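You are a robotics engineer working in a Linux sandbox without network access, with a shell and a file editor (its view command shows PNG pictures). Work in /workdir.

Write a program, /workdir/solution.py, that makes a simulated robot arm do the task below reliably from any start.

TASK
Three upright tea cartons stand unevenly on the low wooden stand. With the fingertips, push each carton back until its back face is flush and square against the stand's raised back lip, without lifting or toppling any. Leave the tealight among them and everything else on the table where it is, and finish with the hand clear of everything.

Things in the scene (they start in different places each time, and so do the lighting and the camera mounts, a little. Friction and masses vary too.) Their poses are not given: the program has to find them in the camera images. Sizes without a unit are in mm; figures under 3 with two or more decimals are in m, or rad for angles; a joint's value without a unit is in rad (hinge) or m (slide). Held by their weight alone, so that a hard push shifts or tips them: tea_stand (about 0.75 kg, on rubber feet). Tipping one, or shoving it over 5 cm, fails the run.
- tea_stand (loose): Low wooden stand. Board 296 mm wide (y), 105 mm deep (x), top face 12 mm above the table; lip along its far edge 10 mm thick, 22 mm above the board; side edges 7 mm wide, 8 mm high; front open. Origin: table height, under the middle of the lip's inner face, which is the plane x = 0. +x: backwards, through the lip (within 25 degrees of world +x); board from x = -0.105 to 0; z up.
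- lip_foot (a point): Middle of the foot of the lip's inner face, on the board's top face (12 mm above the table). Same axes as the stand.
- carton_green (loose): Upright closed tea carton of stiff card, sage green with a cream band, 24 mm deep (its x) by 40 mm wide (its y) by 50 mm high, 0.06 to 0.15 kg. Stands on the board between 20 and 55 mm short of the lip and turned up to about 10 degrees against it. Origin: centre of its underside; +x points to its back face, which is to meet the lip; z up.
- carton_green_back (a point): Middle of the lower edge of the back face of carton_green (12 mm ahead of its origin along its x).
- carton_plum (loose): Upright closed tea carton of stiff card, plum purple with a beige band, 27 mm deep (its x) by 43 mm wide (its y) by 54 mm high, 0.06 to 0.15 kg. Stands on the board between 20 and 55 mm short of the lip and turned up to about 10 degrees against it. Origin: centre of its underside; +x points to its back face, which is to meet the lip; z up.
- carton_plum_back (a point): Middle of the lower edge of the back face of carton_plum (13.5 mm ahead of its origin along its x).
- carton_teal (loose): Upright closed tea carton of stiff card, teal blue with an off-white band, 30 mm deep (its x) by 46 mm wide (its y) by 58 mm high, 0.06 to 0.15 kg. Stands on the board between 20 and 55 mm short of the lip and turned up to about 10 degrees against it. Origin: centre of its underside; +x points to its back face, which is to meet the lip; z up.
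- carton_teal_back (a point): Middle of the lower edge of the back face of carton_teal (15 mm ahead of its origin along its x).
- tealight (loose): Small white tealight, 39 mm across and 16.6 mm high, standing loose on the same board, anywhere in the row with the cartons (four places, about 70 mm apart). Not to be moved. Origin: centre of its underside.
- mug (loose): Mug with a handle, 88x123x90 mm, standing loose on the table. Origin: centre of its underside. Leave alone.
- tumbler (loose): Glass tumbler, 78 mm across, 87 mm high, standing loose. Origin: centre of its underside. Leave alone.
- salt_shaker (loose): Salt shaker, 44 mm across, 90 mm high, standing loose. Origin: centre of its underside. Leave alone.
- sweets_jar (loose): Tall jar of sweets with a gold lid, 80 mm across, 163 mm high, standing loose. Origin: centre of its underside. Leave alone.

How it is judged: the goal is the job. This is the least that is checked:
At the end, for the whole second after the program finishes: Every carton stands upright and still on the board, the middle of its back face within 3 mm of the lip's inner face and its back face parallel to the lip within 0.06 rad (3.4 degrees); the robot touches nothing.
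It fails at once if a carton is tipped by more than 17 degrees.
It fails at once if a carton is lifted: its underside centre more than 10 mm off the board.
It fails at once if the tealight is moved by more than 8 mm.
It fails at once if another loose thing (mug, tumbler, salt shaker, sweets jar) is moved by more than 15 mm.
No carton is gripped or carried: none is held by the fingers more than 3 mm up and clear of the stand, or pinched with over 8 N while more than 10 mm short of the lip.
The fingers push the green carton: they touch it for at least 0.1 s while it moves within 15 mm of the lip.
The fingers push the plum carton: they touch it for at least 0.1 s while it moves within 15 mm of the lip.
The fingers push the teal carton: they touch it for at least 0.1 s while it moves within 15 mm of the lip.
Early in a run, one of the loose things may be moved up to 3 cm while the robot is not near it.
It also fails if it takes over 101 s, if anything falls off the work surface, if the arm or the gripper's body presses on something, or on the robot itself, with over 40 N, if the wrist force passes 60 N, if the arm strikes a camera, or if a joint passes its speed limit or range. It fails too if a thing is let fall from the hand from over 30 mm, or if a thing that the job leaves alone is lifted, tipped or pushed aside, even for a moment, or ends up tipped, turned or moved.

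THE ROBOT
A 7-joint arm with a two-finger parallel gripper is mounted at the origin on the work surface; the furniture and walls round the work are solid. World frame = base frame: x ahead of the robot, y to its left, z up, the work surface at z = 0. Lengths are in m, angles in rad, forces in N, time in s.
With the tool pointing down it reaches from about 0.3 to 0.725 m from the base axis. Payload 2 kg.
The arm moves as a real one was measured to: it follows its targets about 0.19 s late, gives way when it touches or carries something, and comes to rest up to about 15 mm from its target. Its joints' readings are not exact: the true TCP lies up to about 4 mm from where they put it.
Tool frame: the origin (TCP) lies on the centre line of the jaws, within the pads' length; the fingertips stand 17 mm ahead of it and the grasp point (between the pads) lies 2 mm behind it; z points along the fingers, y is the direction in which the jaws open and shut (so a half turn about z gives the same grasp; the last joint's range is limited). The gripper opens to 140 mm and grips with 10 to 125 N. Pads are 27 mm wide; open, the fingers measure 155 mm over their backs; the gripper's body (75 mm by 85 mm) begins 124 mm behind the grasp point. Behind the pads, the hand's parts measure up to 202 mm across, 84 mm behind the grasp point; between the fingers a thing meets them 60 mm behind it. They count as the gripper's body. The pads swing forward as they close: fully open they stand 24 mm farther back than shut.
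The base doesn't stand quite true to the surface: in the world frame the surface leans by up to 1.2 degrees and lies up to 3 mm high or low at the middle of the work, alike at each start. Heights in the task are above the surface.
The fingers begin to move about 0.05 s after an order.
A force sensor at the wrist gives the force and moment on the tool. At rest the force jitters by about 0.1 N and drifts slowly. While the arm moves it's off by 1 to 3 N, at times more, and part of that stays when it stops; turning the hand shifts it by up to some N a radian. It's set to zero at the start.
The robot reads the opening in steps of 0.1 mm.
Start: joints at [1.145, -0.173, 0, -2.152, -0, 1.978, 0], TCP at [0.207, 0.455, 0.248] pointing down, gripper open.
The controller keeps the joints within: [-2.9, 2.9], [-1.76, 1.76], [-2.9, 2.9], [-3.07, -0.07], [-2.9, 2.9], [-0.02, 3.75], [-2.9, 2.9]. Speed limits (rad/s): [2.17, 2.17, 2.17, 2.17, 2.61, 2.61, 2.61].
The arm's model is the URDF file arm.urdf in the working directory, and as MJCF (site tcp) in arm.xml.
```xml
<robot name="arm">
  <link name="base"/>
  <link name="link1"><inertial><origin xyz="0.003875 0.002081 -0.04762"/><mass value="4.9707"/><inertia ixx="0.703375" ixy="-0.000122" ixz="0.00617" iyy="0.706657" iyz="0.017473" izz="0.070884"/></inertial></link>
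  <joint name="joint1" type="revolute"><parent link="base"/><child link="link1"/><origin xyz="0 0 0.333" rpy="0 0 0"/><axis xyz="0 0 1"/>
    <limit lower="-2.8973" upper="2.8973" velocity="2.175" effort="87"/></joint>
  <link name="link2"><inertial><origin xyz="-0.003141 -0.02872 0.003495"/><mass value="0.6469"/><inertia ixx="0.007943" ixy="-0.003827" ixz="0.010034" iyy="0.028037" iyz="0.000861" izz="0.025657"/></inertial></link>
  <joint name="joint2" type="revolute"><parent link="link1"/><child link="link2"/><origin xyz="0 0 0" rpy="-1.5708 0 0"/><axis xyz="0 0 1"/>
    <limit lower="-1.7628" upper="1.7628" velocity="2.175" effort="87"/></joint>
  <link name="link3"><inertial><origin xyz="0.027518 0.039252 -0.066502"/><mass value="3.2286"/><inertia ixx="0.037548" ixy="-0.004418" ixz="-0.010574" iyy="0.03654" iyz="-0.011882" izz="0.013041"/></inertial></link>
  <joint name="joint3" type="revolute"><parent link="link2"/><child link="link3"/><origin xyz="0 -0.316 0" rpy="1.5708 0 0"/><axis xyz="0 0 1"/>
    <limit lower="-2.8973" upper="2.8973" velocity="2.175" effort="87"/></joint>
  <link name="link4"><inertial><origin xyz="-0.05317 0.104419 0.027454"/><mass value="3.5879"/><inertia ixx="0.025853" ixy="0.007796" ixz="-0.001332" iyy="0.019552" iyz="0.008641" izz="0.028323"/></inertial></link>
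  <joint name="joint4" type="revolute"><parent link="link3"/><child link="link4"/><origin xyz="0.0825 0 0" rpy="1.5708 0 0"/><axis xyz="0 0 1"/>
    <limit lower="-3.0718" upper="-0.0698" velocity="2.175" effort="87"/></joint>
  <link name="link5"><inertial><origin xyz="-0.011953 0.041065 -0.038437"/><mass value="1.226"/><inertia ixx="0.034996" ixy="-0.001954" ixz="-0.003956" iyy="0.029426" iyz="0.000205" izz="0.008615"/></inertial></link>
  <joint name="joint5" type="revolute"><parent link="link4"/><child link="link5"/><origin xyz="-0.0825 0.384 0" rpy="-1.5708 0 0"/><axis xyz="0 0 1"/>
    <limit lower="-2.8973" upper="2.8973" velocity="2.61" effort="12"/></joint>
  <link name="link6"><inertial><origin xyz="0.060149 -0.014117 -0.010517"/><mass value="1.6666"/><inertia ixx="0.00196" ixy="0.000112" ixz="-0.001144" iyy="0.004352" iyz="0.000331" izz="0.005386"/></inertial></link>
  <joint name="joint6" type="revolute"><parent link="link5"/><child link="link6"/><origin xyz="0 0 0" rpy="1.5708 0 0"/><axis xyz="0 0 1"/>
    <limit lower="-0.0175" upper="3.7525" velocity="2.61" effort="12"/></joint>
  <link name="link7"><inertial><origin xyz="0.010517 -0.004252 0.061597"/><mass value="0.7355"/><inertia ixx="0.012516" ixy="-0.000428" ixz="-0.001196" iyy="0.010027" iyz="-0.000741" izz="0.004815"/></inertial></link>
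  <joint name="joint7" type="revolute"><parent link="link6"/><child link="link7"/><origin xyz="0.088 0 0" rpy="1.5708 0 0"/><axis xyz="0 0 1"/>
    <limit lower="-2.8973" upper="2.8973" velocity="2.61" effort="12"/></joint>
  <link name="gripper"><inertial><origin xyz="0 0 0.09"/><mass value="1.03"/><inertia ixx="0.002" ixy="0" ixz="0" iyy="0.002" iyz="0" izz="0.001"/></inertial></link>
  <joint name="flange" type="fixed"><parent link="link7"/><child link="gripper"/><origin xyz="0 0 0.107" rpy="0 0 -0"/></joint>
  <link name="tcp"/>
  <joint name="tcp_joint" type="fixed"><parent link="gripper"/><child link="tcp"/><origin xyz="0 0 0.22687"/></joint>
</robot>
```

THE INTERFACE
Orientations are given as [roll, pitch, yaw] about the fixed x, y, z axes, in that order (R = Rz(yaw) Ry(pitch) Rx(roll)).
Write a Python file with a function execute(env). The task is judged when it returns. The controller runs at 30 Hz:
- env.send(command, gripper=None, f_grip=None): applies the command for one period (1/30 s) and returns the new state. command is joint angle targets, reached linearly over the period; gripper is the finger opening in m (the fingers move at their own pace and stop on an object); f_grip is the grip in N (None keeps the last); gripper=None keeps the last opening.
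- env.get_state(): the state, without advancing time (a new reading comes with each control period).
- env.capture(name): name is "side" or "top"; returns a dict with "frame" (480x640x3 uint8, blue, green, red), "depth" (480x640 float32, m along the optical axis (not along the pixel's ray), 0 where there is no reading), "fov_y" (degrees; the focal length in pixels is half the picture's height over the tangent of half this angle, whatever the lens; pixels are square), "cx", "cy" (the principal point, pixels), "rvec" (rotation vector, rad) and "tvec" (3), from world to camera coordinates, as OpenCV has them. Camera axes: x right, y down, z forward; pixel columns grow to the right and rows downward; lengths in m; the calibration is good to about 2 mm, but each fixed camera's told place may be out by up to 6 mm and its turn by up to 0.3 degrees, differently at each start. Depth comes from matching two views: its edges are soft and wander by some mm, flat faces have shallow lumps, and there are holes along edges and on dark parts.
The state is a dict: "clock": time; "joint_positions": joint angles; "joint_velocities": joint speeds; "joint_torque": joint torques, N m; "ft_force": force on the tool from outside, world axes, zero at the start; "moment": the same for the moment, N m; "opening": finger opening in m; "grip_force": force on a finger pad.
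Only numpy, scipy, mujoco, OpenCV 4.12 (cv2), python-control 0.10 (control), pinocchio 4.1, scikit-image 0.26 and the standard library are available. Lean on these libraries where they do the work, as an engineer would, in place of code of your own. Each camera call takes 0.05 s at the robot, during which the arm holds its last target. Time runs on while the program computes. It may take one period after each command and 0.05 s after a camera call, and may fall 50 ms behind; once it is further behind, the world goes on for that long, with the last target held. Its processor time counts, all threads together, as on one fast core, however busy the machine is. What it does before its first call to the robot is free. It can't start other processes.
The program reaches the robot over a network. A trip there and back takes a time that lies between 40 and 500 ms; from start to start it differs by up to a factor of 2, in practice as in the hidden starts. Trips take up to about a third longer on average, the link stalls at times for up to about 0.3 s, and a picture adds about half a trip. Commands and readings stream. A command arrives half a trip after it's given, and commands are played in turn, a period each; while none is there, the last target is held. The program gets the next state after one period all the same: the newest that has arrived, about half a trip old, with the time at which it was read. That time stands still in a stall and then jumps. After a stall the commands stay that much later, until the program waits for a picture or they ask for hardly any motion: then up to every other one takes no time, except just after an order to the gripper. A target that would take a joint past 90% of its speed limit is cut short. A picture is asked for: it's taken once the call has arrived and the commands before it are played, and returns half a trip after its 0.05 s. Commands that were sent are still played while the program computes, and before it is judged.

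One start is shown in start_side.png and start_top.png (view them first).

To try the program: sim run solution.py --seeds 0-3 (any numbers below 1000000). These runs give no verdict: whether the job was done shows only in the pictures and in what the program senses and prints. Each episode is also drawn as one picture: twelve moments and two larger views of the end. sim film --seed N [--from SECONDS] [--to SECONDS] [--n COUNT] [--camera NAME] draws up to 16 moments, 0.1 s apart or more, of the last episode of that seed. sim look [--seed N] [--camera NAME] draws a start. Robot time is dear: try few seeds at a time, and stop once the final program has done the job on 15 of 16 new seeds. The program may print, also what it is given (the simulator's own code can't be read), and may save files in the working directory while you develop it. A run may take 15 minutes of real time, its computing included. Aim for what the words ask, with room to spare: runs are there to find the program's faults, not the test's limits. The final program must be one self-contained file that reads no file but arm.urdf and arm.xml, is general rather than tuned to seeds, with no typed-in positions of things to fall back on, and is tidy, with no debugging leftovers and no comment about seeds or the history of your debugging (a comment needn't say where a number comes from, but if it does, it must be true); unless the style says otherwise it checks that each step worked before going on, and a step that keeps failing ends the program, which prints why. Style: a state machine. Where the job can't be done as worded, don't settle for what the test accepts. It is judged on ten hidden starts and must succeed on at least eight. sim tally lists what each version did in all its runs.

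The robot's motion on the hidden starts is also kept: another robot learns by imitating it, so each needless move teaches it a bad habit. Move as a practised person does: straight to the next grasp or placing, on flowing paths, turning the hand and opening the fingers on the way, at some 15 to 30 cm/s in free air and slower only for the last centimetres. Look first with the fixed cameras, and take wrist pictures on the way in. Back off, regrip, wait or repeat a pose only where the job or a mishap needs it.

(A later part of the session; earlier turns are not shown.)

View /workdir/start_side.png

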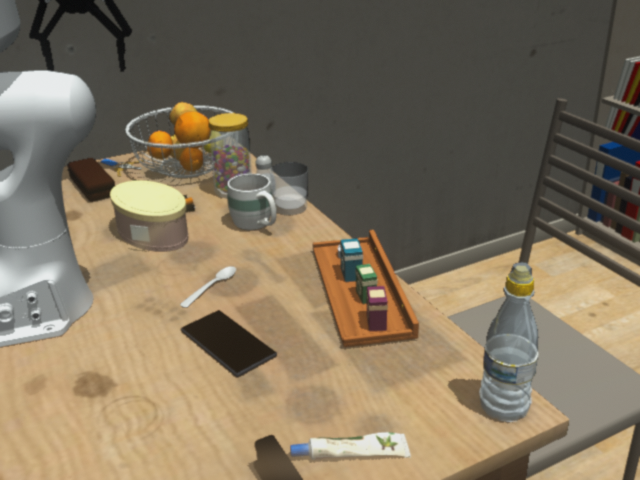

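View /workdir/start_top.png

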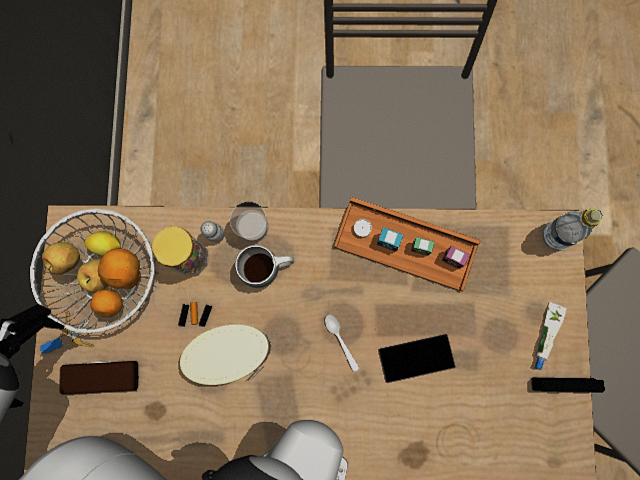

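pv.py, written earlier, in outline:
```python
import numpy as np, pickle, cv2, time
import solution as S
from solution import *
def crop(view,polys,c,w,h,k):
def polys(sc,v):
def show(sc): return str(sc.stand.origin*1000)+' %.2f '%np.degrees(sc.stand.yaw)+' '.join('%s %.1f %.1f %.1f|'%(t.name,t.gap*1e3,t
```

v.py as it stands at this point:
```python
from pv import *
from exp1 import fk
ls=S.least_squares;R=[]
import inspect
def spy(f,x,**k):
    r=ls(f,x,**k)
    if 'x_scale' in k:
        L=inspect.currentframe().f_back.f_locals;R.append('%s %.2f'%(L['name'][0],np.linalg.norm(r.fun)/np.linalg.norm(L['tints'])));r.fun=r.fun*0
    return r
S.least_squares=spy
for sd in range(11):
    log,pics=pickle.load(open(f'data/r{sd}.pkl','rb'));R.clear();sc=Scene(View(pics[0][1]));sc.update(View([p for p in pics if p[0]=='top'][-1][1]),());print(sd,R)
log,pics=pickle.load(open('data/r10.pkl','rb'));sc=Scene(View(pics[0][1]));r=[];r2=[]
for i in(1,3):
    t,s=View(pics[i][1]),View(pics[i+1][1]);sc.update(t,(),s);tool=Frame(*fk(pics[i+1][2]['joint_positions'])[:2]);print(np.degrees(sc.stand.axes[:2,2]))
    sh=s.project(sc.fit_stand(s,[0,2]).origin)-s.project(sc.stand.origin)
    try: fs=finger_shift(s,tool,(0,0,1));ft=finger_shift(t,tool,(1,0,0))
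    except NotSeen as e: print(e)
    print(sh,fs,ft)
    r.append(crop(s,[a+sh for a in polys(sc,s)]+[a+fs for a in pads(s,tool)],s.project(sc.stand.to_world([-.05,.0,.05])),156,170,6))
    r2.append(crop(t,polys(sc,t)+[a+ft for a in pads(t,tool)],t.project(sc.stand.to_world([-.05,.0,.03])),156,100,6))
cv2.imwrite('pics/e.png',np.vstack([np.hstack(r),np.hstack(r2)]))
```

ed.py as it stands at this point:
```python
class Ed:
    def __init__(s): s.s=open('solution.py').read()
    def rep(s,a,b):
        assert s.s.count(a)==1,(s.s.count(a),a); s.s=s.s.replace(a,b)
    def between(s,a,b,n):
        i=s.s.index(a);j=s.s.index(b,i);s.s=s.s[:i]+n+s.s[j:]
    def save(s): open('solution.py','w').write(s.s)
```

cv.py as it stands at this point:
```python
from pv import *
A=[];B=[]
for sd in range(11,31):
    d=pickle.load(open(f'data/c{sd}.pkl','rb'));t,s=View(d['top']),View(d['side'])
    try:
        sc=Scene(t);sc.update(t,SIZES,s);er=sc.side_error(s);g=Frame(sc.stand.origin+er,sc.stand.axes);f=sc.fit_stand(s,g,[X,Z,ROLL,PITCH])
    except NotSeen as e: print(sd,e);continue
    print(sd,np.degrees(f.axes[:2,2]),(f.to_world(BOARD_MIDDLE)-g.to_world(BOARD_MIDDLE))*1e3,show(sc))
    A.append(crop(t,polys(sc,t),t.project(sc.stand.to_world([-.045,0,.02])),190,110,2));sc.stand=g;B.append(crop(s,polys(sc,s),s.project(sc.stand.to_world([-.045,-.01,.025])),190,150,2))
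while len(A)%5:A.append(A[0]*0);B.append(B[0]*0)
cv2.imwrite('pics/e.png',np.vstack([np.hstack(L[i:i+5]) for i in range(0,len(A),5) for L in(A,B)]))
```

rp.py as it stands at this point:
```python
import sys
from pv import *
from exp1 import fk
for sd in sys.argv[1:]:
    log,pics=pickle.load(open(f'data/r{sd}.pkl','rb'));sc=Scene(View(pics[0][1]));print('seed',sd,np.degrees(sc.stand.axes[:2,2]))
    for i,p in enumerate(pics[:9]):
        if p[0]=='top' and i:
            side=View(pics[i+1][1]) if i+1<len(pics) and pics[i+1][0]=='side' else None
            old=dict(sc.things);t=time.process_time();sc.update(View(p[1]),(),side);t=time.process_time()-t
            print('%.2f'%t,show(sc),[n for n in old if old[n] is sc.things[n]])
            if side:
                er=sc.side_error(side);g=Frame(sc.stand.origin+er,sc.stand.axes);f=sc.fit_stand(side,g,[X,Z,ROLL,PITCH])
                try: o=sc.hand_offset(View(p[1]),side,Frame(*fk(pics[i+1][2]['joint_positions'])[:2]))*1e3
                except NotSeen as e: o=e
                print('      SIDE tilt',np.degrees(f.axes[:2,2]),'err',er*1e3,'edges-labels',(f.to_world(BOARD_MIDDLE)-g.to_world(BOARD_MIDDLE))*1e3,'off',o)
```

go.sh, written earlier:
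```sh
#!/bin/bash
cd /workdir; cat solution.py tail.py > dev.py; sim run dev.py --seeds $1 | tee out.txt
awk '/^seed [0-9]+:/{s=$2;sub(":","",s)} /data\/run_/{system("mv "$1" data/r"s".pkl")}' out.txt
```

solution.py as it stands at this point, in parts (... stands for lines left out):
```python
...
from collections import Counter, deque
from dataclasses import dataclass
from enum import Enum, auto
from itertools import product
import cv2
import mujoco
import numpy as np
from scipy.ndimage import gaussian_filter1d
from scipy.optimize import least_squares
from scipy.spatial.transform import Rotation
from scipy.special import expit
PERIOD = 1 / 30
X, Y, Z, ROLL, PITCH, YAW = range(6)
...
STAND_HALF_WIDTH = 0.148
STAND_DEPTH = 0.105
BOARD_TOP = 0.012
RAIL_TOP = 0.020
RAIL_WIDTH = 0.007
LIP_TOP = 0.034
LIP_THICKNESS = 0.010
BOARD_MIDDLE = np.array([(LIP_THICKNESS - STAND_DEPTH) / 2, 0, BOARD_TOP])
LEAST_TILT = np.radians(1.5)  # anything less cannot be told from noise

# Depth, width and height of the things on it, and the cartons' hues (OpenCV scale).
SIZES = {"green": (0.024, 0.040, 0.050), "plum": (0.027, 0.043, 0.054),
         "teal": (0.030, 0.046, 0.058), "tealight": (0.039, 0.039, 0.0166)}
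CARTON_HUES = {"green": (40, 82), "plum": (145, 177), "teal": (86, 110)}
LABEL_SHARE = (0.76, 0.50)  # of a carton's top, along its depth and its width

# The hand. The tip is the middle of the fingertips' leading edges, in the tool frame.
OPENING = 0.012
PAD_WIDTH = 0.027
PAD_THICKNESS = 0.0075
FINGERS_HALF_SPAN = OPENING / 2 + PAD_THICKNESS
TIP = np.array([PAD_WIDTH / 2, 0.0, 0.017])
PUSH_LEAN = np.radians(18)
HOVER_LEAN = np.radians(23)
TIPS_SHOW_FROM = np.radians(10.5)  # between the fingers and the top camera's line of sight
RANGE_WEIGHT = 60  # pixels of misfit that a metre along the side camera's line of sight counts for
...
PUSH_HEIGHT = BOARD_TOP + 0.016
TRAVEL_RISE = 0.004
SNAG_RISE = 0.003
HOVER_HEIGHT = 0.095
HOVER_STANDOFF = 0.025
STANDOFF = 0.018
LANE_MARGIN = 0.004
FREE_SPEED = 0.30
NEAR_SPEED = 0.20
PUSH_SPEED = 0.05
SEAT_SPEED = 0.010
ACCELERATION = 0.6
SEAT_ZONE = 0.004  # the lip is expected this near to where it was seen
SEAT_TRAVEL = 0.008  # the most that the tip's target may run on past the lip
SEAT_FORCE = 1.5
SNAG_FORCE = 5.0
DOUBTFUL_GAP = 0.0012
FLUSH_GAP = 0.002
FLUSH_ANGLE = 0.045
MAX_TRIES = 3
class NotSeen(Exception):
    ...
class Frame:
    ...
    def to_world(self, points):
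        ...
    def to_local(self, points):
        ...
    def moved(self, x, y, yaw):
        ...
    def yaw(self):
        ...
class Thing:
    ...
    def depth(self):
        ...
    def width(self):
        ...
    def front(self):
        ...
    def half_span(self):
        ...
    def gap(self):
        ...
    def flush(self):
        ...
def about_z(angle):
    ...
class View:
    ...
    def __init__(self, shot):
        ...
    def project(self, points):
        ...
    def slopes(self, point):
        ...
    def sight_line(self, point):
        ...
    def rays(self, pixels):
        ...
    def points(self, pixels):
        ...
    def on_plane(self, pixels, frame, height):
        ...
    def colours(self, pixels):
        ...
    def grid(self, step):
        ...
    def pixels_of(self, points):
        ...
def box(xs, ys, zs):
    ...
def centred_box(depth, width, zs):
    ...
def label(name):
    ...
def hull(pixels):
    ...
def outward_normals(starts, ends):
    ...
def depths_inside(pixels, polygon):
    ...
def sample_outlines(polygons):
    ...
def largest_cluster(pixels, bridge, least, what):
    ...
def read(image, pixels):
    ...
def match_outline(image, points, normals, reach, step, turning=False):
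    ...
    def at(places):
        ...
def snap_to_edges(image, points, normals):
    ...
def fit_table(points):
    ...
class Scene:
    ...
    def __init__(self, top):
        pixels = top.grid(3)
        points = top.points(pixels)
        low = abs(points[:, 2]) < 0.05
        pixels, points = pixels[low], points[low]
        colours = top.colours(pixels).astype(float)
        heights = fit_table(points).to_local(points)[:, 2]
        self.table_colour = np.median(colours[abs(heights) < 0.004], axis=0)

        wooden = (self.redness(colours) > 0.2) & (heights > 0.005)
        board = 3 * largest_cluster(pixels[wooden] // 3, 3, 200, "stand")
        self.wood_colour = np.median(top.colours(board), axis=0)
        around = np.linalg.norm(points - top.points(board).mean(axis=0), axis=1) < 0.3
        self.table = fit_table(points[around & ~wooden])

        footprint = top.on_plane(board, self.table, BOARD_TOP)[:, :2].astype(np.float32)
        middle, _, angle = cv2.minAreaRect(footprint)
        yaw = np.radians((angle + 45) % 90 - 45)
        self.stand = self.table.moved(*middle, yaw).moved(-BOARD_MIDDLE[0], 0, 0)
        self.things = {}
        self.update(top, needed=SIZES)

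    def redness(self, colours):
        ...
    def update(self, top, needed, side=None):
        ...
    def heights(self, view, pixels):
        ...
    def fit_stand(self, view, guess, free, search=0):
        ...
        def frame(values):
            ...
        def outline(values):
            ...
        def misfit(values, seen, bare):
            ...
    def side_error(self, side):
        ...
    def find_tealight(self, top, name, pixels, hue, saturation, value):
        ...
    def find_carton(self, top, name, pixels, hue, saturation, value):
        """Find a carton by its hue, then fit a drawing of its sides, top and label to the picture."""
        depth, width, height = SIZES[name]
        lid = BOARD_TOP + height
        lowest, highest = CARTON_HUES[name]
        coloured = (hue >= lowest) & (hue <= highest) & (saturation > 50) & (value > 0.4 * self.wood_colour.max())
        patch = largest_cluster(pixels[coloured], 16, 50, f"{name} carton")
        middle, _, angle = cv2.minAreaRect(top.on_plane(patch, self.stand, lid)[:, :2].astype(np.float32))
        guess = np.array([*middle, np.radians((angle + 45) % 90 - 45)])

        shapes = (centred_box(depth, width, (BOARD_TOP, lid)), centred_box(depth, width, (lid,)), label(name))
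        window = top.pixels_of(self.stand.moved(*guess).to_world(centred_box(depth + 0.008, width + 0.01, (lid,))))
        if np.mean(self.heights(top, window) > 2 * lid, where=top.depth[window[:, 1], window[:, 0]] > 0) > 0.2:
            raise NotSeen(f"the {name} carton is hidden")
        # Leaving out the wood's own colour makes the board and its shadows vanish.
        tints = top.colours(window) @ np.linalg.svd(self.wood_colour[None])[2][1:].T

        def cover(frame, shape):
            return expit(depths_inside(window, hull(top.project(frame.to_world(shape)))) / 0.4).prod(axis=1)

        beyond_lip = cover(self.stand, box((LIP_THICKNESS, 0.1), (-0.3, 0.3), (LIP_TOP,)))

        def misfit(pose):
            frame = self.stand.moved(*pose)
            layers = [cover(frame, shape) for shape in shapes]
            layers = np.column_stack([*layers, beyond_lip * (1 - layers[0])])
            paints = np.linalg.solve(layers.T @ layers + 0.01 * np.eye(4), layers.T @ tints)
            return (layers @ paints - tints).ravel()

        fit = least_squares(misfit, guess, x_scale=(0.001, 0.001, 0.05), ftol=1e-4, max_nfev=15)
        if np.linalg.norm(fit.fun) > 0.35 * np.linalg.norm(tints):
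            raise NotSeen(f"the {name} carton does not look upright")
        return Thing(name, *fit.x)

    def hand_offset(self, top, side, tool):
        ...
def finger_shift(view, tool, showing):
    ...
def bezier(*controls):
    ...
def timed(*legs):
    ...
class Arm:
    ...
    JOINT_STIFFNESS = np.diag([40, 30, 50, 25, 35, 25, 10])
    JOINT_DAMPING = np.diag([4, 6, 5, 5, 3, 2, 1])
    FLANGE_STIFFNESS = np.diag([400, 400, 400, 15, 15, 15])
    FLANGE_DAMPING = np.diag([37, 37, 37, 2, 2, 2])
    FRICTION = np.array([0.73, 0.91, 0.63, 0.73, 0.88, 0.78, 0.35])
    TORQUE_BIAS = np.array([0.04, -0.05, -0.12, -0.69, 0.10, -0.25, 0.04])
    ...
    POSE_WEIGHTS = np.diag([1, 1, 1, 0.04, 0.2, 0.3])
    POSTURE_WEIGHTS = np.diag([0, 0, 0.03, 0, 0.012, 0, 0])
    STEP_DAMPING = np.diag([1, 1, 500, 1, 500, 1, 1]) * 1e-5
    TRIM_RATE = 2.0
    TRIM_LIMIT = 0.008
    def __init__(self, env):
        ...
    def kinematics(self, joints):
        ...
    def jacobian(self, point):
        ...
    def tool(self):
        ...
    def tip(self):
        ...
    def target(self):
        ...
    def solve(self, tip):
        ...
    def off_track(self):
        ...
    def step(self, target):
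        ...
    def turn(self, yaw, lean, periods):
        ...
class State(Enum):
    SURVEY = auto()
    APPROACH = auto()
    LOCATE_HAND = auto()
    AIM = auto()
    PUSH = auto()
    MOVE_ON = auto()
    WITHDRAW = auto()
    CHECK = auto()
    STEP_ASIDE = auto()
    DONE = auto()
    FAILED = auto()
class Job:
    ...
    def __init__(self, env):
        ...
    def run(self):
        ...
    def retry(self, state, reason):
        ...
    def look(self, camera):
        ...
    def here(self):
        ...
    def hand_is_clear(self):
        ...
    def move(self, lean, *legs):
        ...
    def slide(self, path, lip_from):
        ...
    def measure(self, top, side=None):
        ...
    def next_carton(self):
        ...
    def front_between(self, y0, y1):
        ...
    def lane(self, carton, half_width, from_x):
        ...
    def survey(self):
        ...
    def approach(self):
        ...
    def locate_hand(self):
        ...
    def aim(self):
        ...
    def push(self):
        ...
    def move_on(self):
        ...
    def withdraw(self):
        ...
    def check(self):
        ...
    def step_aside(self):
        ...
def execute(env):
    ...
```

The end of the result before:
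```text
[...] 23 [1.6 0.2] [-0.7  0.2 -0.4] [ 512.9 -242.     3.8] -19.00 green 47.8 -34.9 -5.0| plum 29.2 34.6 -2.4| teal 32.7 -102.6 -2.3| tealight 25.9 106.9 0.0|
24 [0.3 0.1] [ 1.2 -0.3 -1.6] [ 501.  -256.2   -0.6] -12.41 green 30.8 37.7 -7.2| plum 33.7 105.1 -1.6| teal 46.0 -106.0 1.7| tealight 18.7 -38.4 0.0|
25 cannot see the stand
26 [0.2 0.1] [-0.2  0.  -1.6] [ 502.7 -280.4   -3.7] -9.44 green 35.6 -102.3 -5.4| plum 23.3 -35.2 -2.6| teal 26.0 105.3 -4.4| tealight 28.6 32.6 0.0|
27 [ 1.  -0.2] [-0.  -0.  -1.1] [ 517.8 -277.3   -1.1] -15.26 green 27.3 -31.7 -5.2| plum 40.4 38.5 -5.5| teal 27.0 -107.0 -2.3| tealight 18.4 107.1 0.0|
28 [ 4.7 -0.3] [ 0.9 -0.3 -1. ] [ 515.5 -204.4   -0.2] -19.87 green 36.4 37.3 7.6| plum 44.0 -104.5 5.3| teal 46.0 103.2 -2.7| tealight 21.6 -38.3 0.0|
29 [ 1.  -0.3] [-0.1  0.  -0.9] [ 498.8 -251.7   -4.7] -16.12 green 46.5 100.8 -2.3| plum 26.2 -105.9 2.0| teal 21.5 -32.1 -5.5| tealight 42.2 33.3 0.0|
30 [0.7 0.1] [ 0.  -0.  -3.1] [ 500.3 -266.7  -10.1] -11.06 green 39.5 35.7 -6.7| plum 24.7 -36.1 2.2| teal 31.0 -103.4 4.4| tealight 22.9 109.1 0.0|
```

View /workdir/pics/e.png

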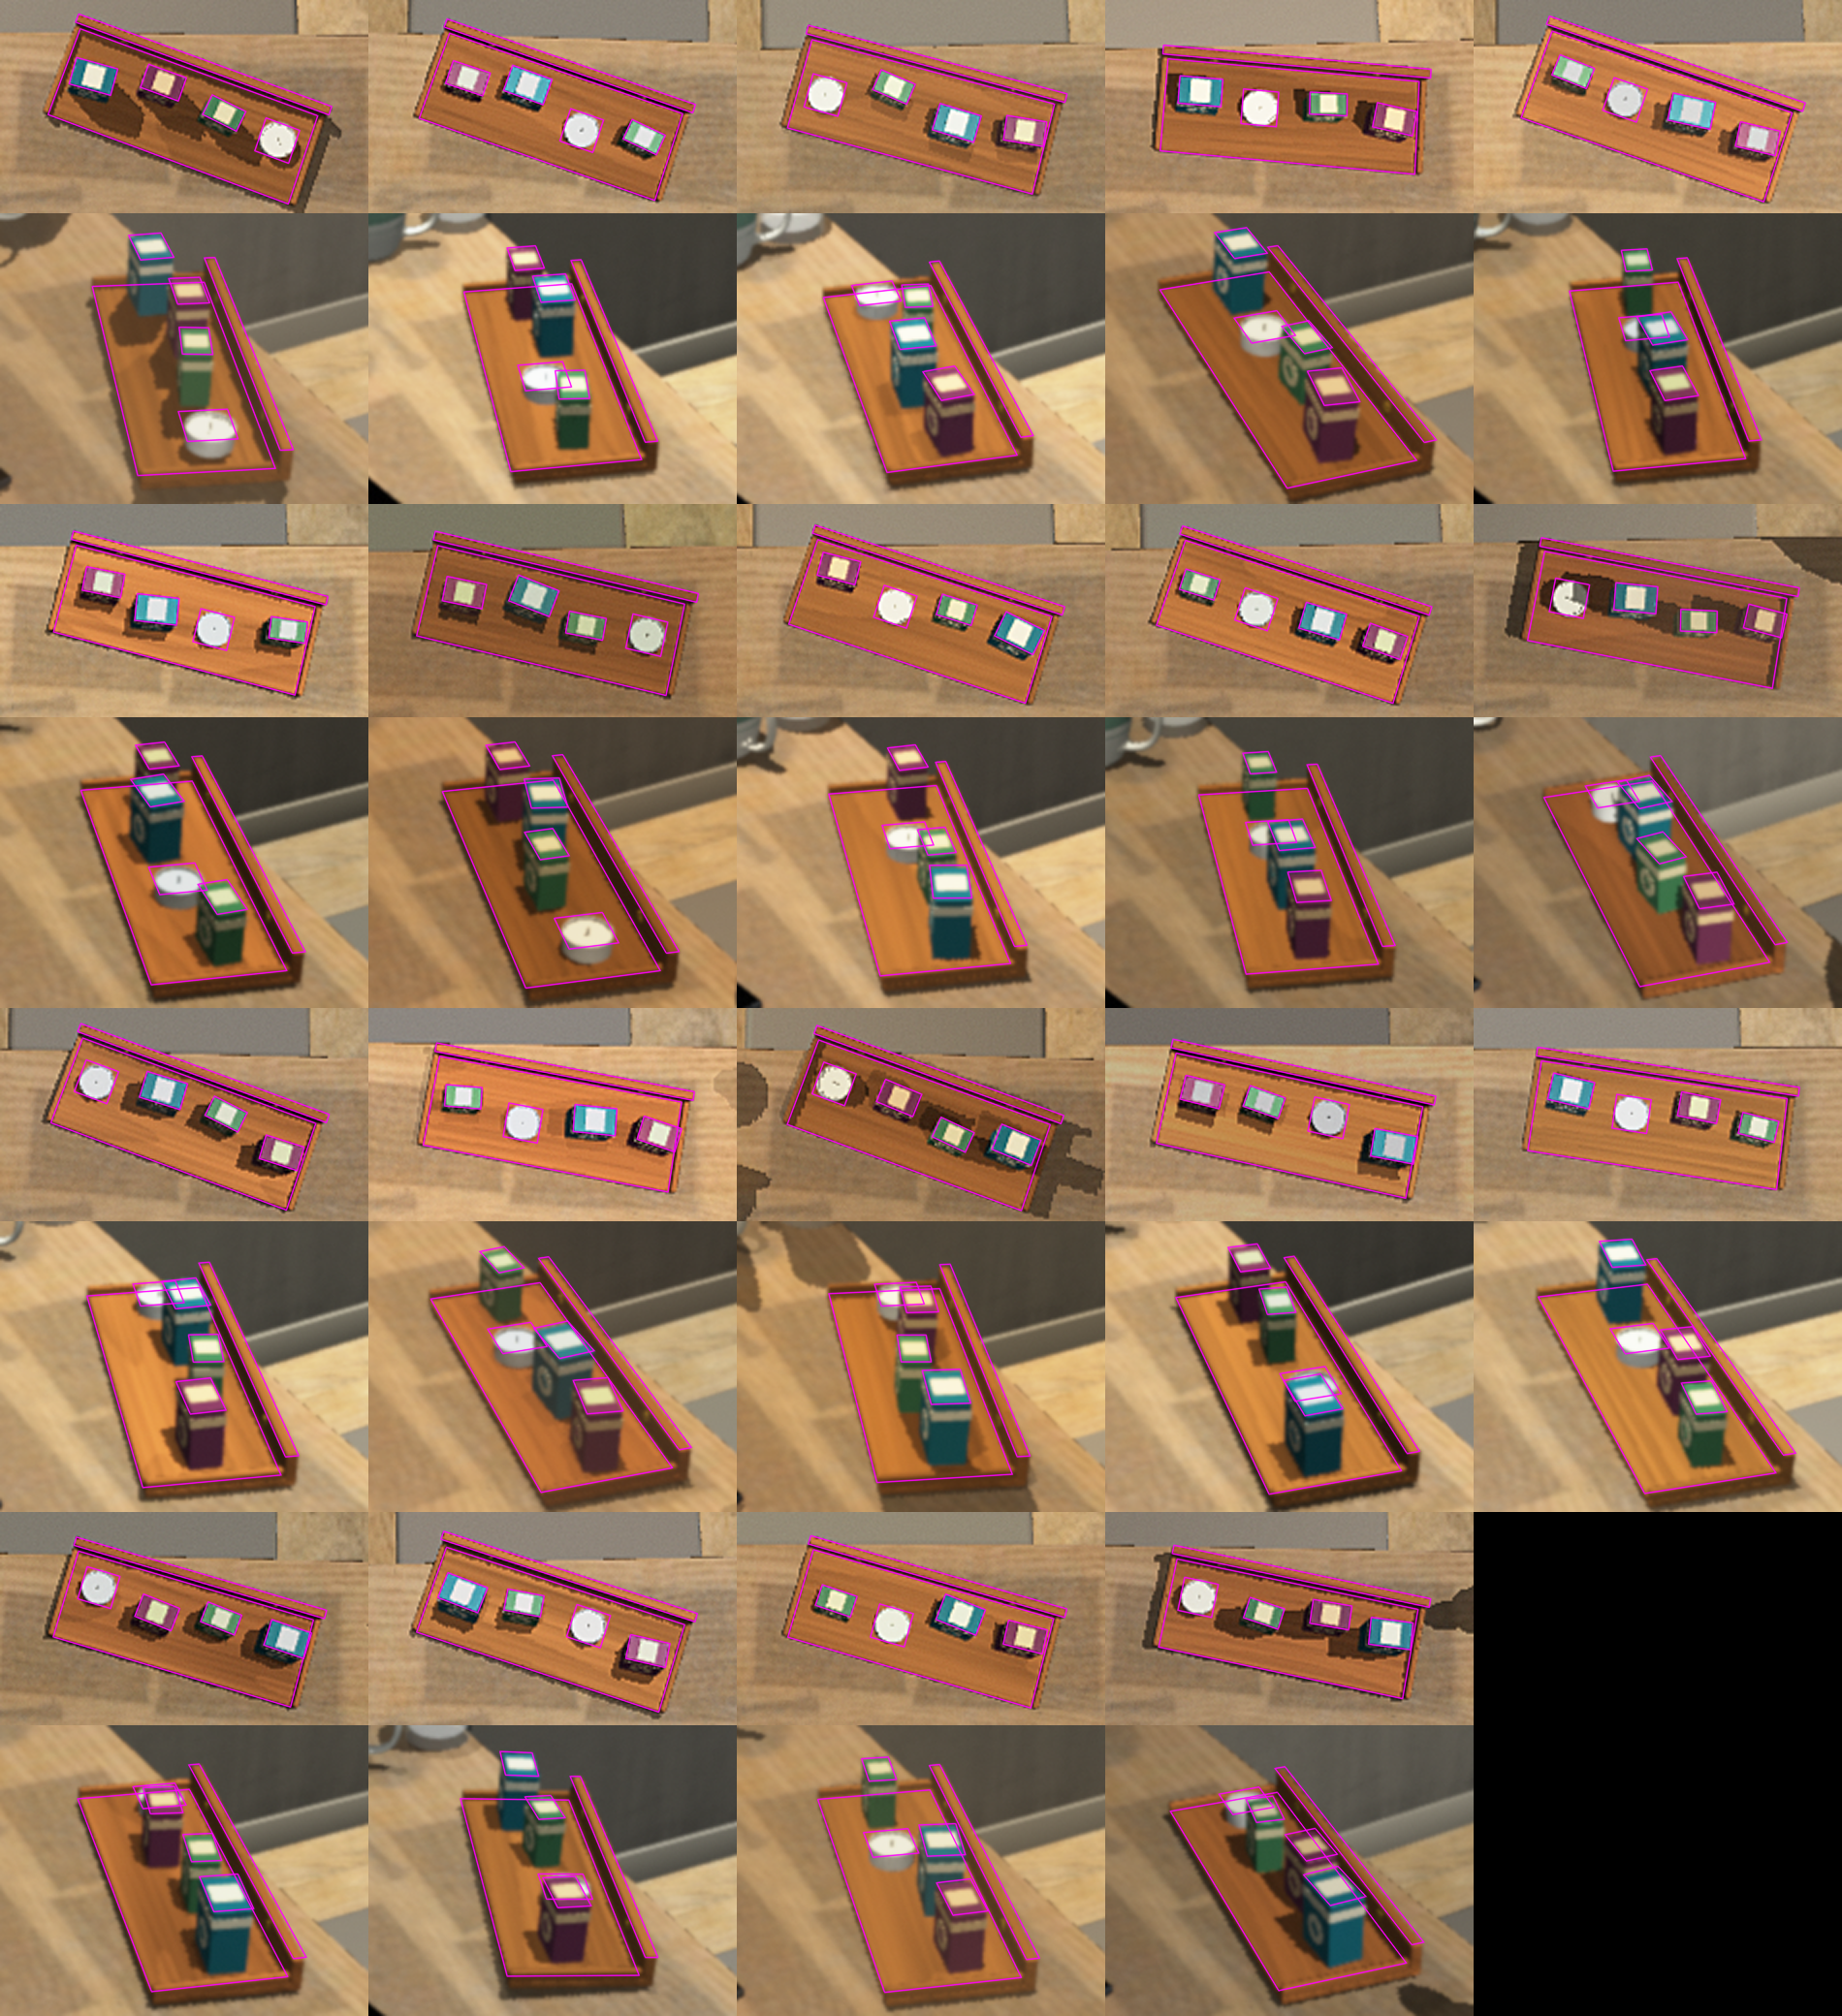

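```bash
cd /workdir; cat > v.py <<'E'
from pv import *
d=pickle.load(open('data/c25.pkl','rb'));t=View(d['top']);sc=Scene.__new__(Scene)
try: sc.__init__(t)
except NotSeen as e: print(e)
print(sc.table_colour);r=sc.redness(t.image)
cv2.imwrite('pics/e.png',np.hstack([t.image,d['side']['frame'],cv2.applyColorMap(np.clip(r*500+50,0,255).astype('u1'),cv2.COLORMAP_TURBO)]))
for sd in range(11,31):
    if sd==25: continue
    t=View(pickle.load(open(f'data/c{sd}.pkl','rb'))['top']);sc=Scene(t);o=[]
    for n,th in sc.things.items():
        px=t.pixels_of(sc.stand.moved(th.x,th.y,th.yaw).to_world(box((-.006,.006),(th.width*.33,th.width*.4),(.012+SIZES[n][2],))))
        o.append(np.median(cv2.cvtColor(t.colours(px)[None],cv2.COLOR_BGR2HSV)[0],0).astype(int))
    print(sd,sc.table_colour,sc.wood_colour,'%.2f'%sc.redness(sc.wood_colour),*o)
E
python v.py
```

View /workdir/pics/e.png

```text
cannot see the stand
[104. 142. 175.]
11 [ 98. 134. 166.] [ 47.  89. 144.] 0.39 [ 67 110 128] [166 135 117] [ 94 179 128] [ 26  16 239]
12 [110. 149. 182.] [ 56. 104. 169.] 0.42 [ 67  81 190] [166 101 172] [ 93 140 187] [ 67   2 231]
13 [105. 143. 173.] [ 60. 110. 171.] 0.42 [ 65  80 170] [167 101 161] [ 93 126 169] [ 28  11 244]
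14 [110. 151. 189.] [ 55. 103. 167.] 0.38 [ 65  93 160] [168 126 148] [ 93 160 150] [ 24  11 253]
15 [118. 163. 199.] [ 71. 126. 197.] 0.39 [ 62  75 192] [169  98 194] [ 92 118 193] [ 42   2 221]
16 [115. 158. 193.] [ 70. 130. 208.] 0.47 [ 65  94 177] [167 117 164] [ 93 153 173] [ 97   5 235]
17 [ 83. 123. 161.] [ 44.  84. 137.] 0.32 [ 56  89 135] [173 116 139] [ 89 124 126] [ 39  24 213]
18 [100. 140. 175.] [ 56. 109. 174.] 0.43 [ 65  96 148] [168 124 138] [ 92 160 141] [ 25  16 244]
19 [ 95. 132. 165.] [ 58. 113. 184.] 0.50 [ 64  88 148] [167 114 146] [ 93 148 150] [ 40  10 233]
20 [ 91. 125. 154.] [ 54.  92. 146.] 0.35 [ 56  81 120] [172 112 115] [ 93 146 118] [ 26  22 232]
21 [104. 140. 172.] [ 64. 116. 185.] 0.46 [ 66  93 154] [165 117 142] [ 94 149 152] [105   5 226]
22 [116. 160. 200.] [ 67. 125. 209.] 0.47 [ 63  84 189] [168 122 172] [ 92 151 179] [108   6 238]
23 [ 82. 118. 151.] [ 45.5  91.  151. ] 0.45 [ 64 105 122] [168 140 114] [ 92 171 114] [ 22  37 236]
24 [112. 151. 184.] [ 66. 125. 192.] 0.45 [ 66  87 182] [166 112 170] [ 94 154 173] [120   3 203]
26 [111. 148. 179.] [ 64. 119. 179.] 0.42 [ 66  89 161] [166 112 148] [ 94 148 161] [ 90   2 235]
27 [ 96. 134. 166.] [ 51.  95. 157.] 0.41 [ 66  99 143] [167 121 133] [ 93 162 139] [ 83   3 220]
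28 [110. 145. 175.] [ 63. 116. 183.] 0.47 [ 69  88 178] [164 101 167] [ 95 154 177] [ 22   1 235]
29 [ 96. 136. 172.] [ 56. 109. 174.] 0.43 [ 64  96 145] [168 127 134] [ 92 159 138] [ 34  17 242]
30 [ 96. 129. 159.] [ 55.  99. 164.] 0.46 [ 68 103 130] [165 123 121] [ 94 160 140] [ 25  14 234]
```

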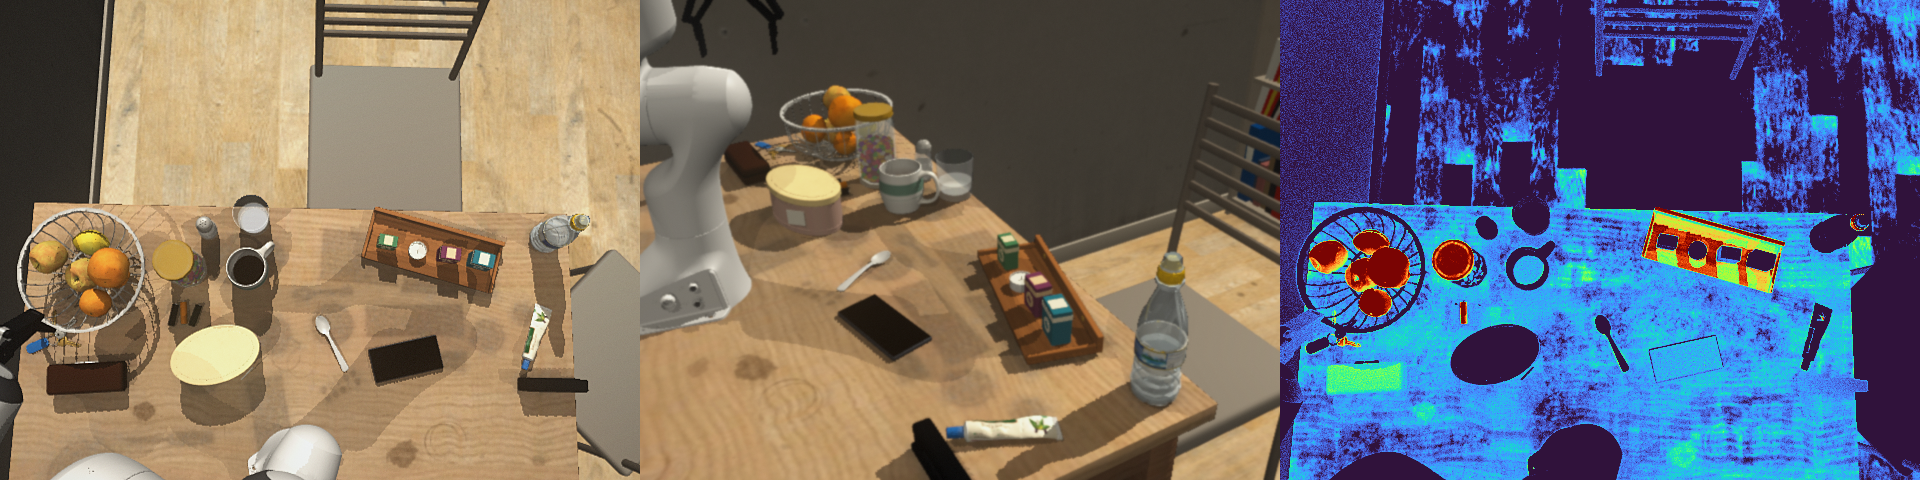

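```bash
cd /workdir; python - <<'E'
from ed import Ed
e=Ed()
e.rep("pixels = top.grid(3)","pixels = top.grid(2)")
e.rep("(self.redness(colours) > 0.2) & (heights > 0.005)","(self.redness(colours) > 0.06 + 0.14 * brightness) & (heights > 0.003)")
e.rep("        wooden = ","        brightness = colours[:, 2] / self.table_colour[2]\n        wooden = ")
e.rep("3 * largest_cluster(pixels[wooden] // 3, 3, 200,","2 * largest_cluster(pixels[wooden] // 2, 7, 400,")
e.rep('{"green": (40, 82), "plum": (145, 177), "teal": (86, 110)}','{"green": (40, 81), "plum": (148, 182), "teal": (82, 110)}')
e.rep("(hue >= lowest) & (hue <= highest) & (saturation > 50)","in_band & (saturation > 42)")
e.rep("        coloured = ","        in_band = (hue.astype(int) - lowest) % 180 <= highest - lowest\n        coloured = ")
e.save()
E
export OPENBLAS_NUM_THREADS=1; python cv.py | cut -c1-170; python rp.py 0 1 2 3 4 5 6 7 8 9 10 | grep -v "\[\]$" | cut -c1-175;  ./go.sh 8,10,20,25,28 | grep -v "check  \[\|data/run\|drawn" | cut -c1-190
```

```text
11 [1.6 0.1] [ 0.4 -0.2 -1.4] [ 494.7 -255.3   -2.5] -20.11 green 32.7 -36.8 -6.4| plum 23.7 35.6 0.3| teal 43.3 108.3 4.8| tealight 26.4 -104.8 0.0|
12 [0.8 0.1] [ 0.3 -0.1 -1.8] [ 503.8 -201.7    0.4] -17.98 green 37.7 -101.4 -6.4| plum 39.2 102.2 0.6| teal 23.7 37.8 -0.7| tealight 40.2 -37.0 0.0|
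13 [ 0.5 -0.1] [ 0.3 -0.1 -1.7] [ 521.3 -214.5   -3.6] -16.50 green 26.3 39.0 -8.4| plum 35.1 -108.7 5.7| teal 45.0 -35.6 -1.9| tealight 40.9 109.2 0.0|
14 [0.2 0.1] [-0.6  0.1 -1. ] [ 514.9 -263.2    1.3] -6.66 green 33.0 -33.2 2.5| plum 42.4 -103.9 -7.8| teal 30.4 105.2 0.3| tealight 30.1 36.1 0.0|
15 [ 1.5 -0.2] [ 0.5 -0.2 -1.4] [ 512.2 -216.     2.7] -19.79 green 34.8 101.6 -2.7| plum 38.1 -107.0 5.7| teal 32.5 -31.4 6.7| tealight 31.2 38.6 0.0|
16 [0.8 0.1] [ 0.1 -0.  -1.2] [ 508.3 -267.5   -1.8] -15.01 green 32.7 -107.9 6.0| plum 32.0 101.4 3.4| teal 45.9 37.6 8.1| tealight 39.1 -32.9 0.0|
17 [0.9 0.2] [ 0.5 -0.1 -1.7] [ 510.  -288.     2.4] -14.74 green 47.5 -30.8 2.2| plum 42.4 103.5 1.8| teal 27.7 31.1 -8.1| tealight 28.0 -103.3 0.0|
18 [ 0.1 -0.3] [ 0.2 -0.1 -2. ] [ 510.1 -225.6  -11.5] -19.32 green 26.4 -32.1 1.0| plum 23.1 105.5 4.2| teal 28.1 -104.0 -8.2| tealight 30.4 32.2 0.0|
19 [ 0.3 -0.2] [ 0.2 -0.1 -1.8] [ 512.3 -200.6   -6.5] -19.51 green 41.8 106.7 0.8| plum 37.1 -105.8 -1.5| teal 36.5 -34.2 1.7| tealight 34.8 38.6 0.0|
20 [1.9 0.4] [-0.1  0.  -1.8] [ 504.2 -266.5   -1.4] -12.16 green 42.1 -38.3 8.4| plum 27.0 -109.2 -3.7| teal 29.1 34.8 5.7| tealight 31.4 104.0 0.0|
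21 [ 1.7 -0.1] [ 0.4 -0.1 -0.8] [ 518.5 -236.3   12.5] -19.18 green 24.0 -37.0 -6.8| plum 42.3 -107.0 2.5| teal 21.9 36.2 3.2| tealight 25.9 108.6 0.0|
22 [ 0.6 -0.1] [-0.2  0.  -2.1] [ 505.4 -290.6   -2.8] -10.34 green 38.2 109.1 6.1| plum 37.3 -108.9 -8.1| teal 34.7 -36.5 5.0| tealight 41.5 35.5 0.0|
23 [1.6 0.2] [-0.7  0.2 -0.4] [ 513.  -242.     3.9] -18.99 green 47.8 -34.9 -5.0| plum 29.2 34.7 -2.4| teal 32.6 -102.6 -2.3| tealight 25.9 107.0 0.0|
24 [0.4 0.1] [ 1.1 -0.2 -1.4] [ 501.  -256.2   -0.7] -12.40 green 30.9 37.7 -7.2| plum 33.7 105.2 -1.6| teal 46.1 -105.9 1.7| tealight 18.6 -38.3 0.0|
25 [ 1.  -0.1] [ 0.3 -0.1 -1.1] [ 498.3 -310.3   -1.3] -14.59 green 49.9 102.3 5.1| plum 39.2 -33.0 6.5| teal 31.2 -102.3 0.5| tealight 39.7 33.1 0.0|
26 [0.2 0.1] [-0.2  0.  -1.7] [ 502.7 -280.4   -3.7] -9.44 green 35.6 -102.4 -5.4| plum 23.3 -35.2 -2.6| teal 26.0 105.3 -4.4| tealight 28.6 32.6 0.0|
27 [ 1.  -0.2] [-0.  -0.  -1.1] [ 517.8 -277.4   -1.1] -15.27 green 27.2 -31.7 -5.2| plum 40.3 38.5 -5.4| teal 27.0 -107.0 -2.3| tealight 18.4 107.1 0.0|
28 [ 4.7 -0.3] [ 0.8 -0.3 -1. ] [ 515.5 -204.4   -0.1] -19.88 green 36.4 37.2 7.6| plum 44.0 -104.5 5.3| teal 46.0 103.2 -2.7| tealight 21.6 -38.3 0.0|
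29 [ 1.  -0.3] [-0. -0. -1.] [ 498.8 -251.7   -4.8] -16.12 green 46.4 100.8 -2.3| plum 26.2 -105.9 2.0| teal 21.5 -32.2 -5.5| tealight 42.2 33.2 0.0|
30 [0.7 0.1] [ 0. -0. -3.] [ 500.3 -266.7  -10. ] -11.06 green 39.5 35.7 -6.7| plum 24.7 -36.1 2.2| teal 31.0 -103.4 4.4| tealight 22.9 109.1 0.0|
seed 0 [0.7 0.2]
      SIDE tilt [ 2.  -0.1] err [-6.1 -2.  -7.7] edges-labels [-0.2  0.1 -0.3] off [1.5 0.2 6.6]
0.04 [ 514.1 -279.7    5.4] -20.58 green 27.1 -37.9 3.8| plum 25.5 -104.5 -8.4| teal -0.5 39.6 -0.3| tealight 21.8 107.9 0.0| ['plum']
seed 1 [ 0.8 -0.1]
      SIDE tilt [ 0.3 -0. ] err [ 8.8 -7.2 -2. ] edges-labels [ 0.1 -0.  -1.6] off [-4.4  7.3 -2.3]
0.06 [ 505.8 -198.    -3.8] -5.44 green -0.2 104.1 -0.1| plum 39.5 -32.9 1.0| teal 32.6 31.3 -1.1| tealight 39.2 -105.3 0.0| ['plum']
seed 2 [0.8 0.1]
      SIDE tilt [0.4 0.1] err [-2.7  3.8  2.2] edges-labels [-0.1  0.  -1. ] off [3.3 0.5 1.5]
seed 3 [1.2 0.4]
      SIDE tilt [1.1 0.4] err [-1.   0.7 -0. ] edges-labels [ 0.1 -0.  -0.7] off [ 0.5 -5.5 -0.4]
seed 4 [0.9 0.1]
      SIDE tilt [ 4.1 -0.1] err [ 5.  -1.2  2.6] edges-labels [ 0.5 -0.2 -1.2] off [-6.8  0.5 -5. ]
0.04 [ 511.8 -252.1   -8.8] -19.57 green 26.7 35.8 -5.5| plum -0.6 105.4 0.2| teal 35.1 -32.1 -2.4| tealight 17.1 -101.5 0.0| ['teal']
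seed 5 [0.9 0.3]
      SIDE tilt [-0.3  0.2] err [0.3 3.6 4.5] edges-labels [ 1.3 -0.3 -2.4] off [-2.5 -0.5 -2.7]
seed 6 [0.8 0.2]
      SIDE tilt [1.2 0. ] err [-0.2 -0.8 -1.1] edges-labels [ 0.8 -0.2 -0.8] off [-0.3 -2.   7.3]
seed 7 [0.7 0. ]
      SIDE tilt [0.5 0.1] err [-5.9  3.  -1.1] edges-labels [ 0.4 -0.1 -1.4] off [ 1.2 -0.2  2.1]
seed 8 [1.  0.1]
0.06 [ 504.8 -203.2    0.1] -8.03 green 45.1 -37.6 -2.1| plum 25.5 103.8 -4.3| teal 40.4 -104.3 -1.2| tealight 40.2 34.6 0.0| ['tealight']
      SIDE tilt [0.4 0.2] err [ 2.8 -4.1 -3. ] edges-labels [ 0.1 -0.  -1.2] off [-1.2 -2.2  1.2]
seed 9 [0.9 0.2]
      SIDE tilt [0.3 0.4] err [-10.9   6.   -1.9] edges-labels [ 1.9 -0.3 -2.6] off [ 5.8  0.5 -2.4]
seed 10 [ 1.1 -0.3]
      SIDE tilt [ 4. -0.] err [-1.1  6.6  6.5] edges-labels [ 0.4 -0.2 -2. ] off [-0.4  0.5 -5.3]
      SIDE tilt [ 1.3 -0.2] err [-1.   6.4  6.4] edges-labels [ 0.4 -0.1 -1.9] off [-4.1 -3.8 -1.9]
      SIDE tilt [ 4.4 -0.1] err [-0.9  6.6  6.6] edges-labels [ 0.1 -0.1 -1.9] off [-4.6 -2.6 -1.7]
      SIDE tilt [ 4.7 -0. ] err [-0.9  6.8  6.8] edges-labels [ 0.2 -0.1 -1.9] off [-3.3 -4.  -1.6]
seed 8: ran (17.16 s, 0.18 s of it while the program computed)
  peaks (forces smoothed over 0.04 s; joint_speed as a share of its limit): {'wrist_N': 5.24, 'joint_speed': 0.42}
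  printed:
     0.22 survey [ 504.9 -203.3    0.1] -8.09 green 45.1 -37.5 -2.0| plum 25.7 103.9 -4.2| teal 40.4 -104.3 -1.1| teali 40.0 35.6 0.0| 
     3.83 locate [ 504.8 -203.2    0.1] -8.03 green 45.1 -37.6 -2.1| plum 25.5 103.8 -4.3| teal 40.4 -104.3 -1.2| teali 40.0 35.6 0.0| [-1.2 -2.2  1.3]
    plum: -0.0 mm from the lip, turned 0.2 degrees
    green: 0.1 mm from the lip, turned -0.0 degrees
    teal: 0.0 mm from the lip, turned 0.2 degrees
    Done: all three cartons are flush against the lip.
seed 10: ran (18.08 s, 0.25 s of it while the program computed)
  peaks (forces smoothed over 0.04 s; joint_speed as a share of its limit): {'wrist_N': 4.84, 'joint_speed': 0.37}
  printed:
     0.23 survey [ 519.6 -284.9   -5.7] -18.03 green 32.7 -32.0 6.0| plum 32.2 103.4 -2.2| teal 40.6 -102.3 7.6| teali 31.3 39.7 0.0| 
     4.07 locate [ 518.5 -284.8   -7.8] -18.28 green 34.6 -33.0 6.0| plum 34.3 102.3 -2.5| teal 43.0 -103.1 7.6| teali 30.5 39.5 0.0| [-0.4  0.5 -5.3]
    plum: -0.5 mm from the lip, turned -0.1 degrees
    green: -0.4 mm from the lip, turned -0.2 degrees
    teal: -0.2 mm from the lip, turned -0.6 degrees
    Done: all three cartons are flush against the lip.
seed 20: ran (17.21 s, 0.18 s of it while the program computed)
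  peaks (forces smoothed over 0.04 s; joint_speed as a share of its limit): {'wrist_N': 4.87, 'joint_speed': 0.43}
  printed:
     0.24 survey [ 504.2 -266.5   -1.4] -12.16 green 42.1 -38.3 8.4| plum 27.0 -109.2 -3.7| teal 29.1 34.8 5.7| teali 31.4 104.0 0.0| 
     4.30 locate [ 504.2 -266.3   -1.4] -12.14 green 42.1 -38.6 8.2| plum 27.0 -109.5 -3.7| teal 29.0 34.6 5.6| teali 32.1 102.7 0.0| [-1.5 -7.5 -1.7]
    teal: -0.1 mm from the lip, turned -0.1 degrees
    green: -0.3 mm from the lip, turned -0.4 degrees
    plum: -0.2 mm from the lip, turned 0.0 degrees
    Done: all three cartons are flush against the lip.
seed 25: ran (17.32 s, 0.17 s of it while the program computed)
  peaks (forces smoothed over 0.04 s; joint_speed as a share of its limit): {'wrist_N': 4.49, 'joint_speed': 0.45}
  printed:
     0.21 survey [ 498.3 -310.3   -1.3] -14.59 green 49.9 102.3 5.1| plum 39.2 -33.0 6.5| teal 31.2 -102.3 0.5| teali 39.7 33.1 0.0| 
     3.92 locate [ 498.2 -310.2   -1.3] -14.58 green 49.6 102.6 5.0| plum 39.1 -32.9 6.8| teal 31.1 -102.4 0.4| teali 39.6 33.2 0.0| [-5.1 -1.5 -1. ]
    green: -0.0 mm from the lip, turned -0.2 degrees
    plum: 0.0 mm from the lip, turned -0.3 degrees
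    teal: 0.1 mm from the lip, turned -0.2 degrees
    Done: all three cartons are flush against the lip.
seed 28: ran (16.66 s, 0.19 s of it while the program computed)
  peaks (forces smoothed over 0.04 s; joint_speed as a share of its limit): {'wrist_N': 4.85, 'joint_speed': 0.4}
  printed:
     0.20 survey [ 517.  -204.6    3. ] -19.59 green 33.5 38.0 7.4| plum 40.8 -103.8 5.3| teal 42.4 104.1 -2.7| teali 21.0 -37.9 0.0| 
     3.62 locate [ 515.4 -204.3   -0.1] -19.80 green 36.2 37.3 7.6| plum 44.0 -104.4 5.3| teal 45.7 103.3 -2.7| teali 21.8 -38.3 0.0| [-1.4  6.7  4.4]
    teal: 0.1 mm from the lip, turned 0.0 degrees
    green: 0.3 mm from the lip, turned 0.0 degrees
    plum: -0.1 mm from the lip, turned -0.1 degrees
    Done: all three cartons are flush against the lip.
5 run
```

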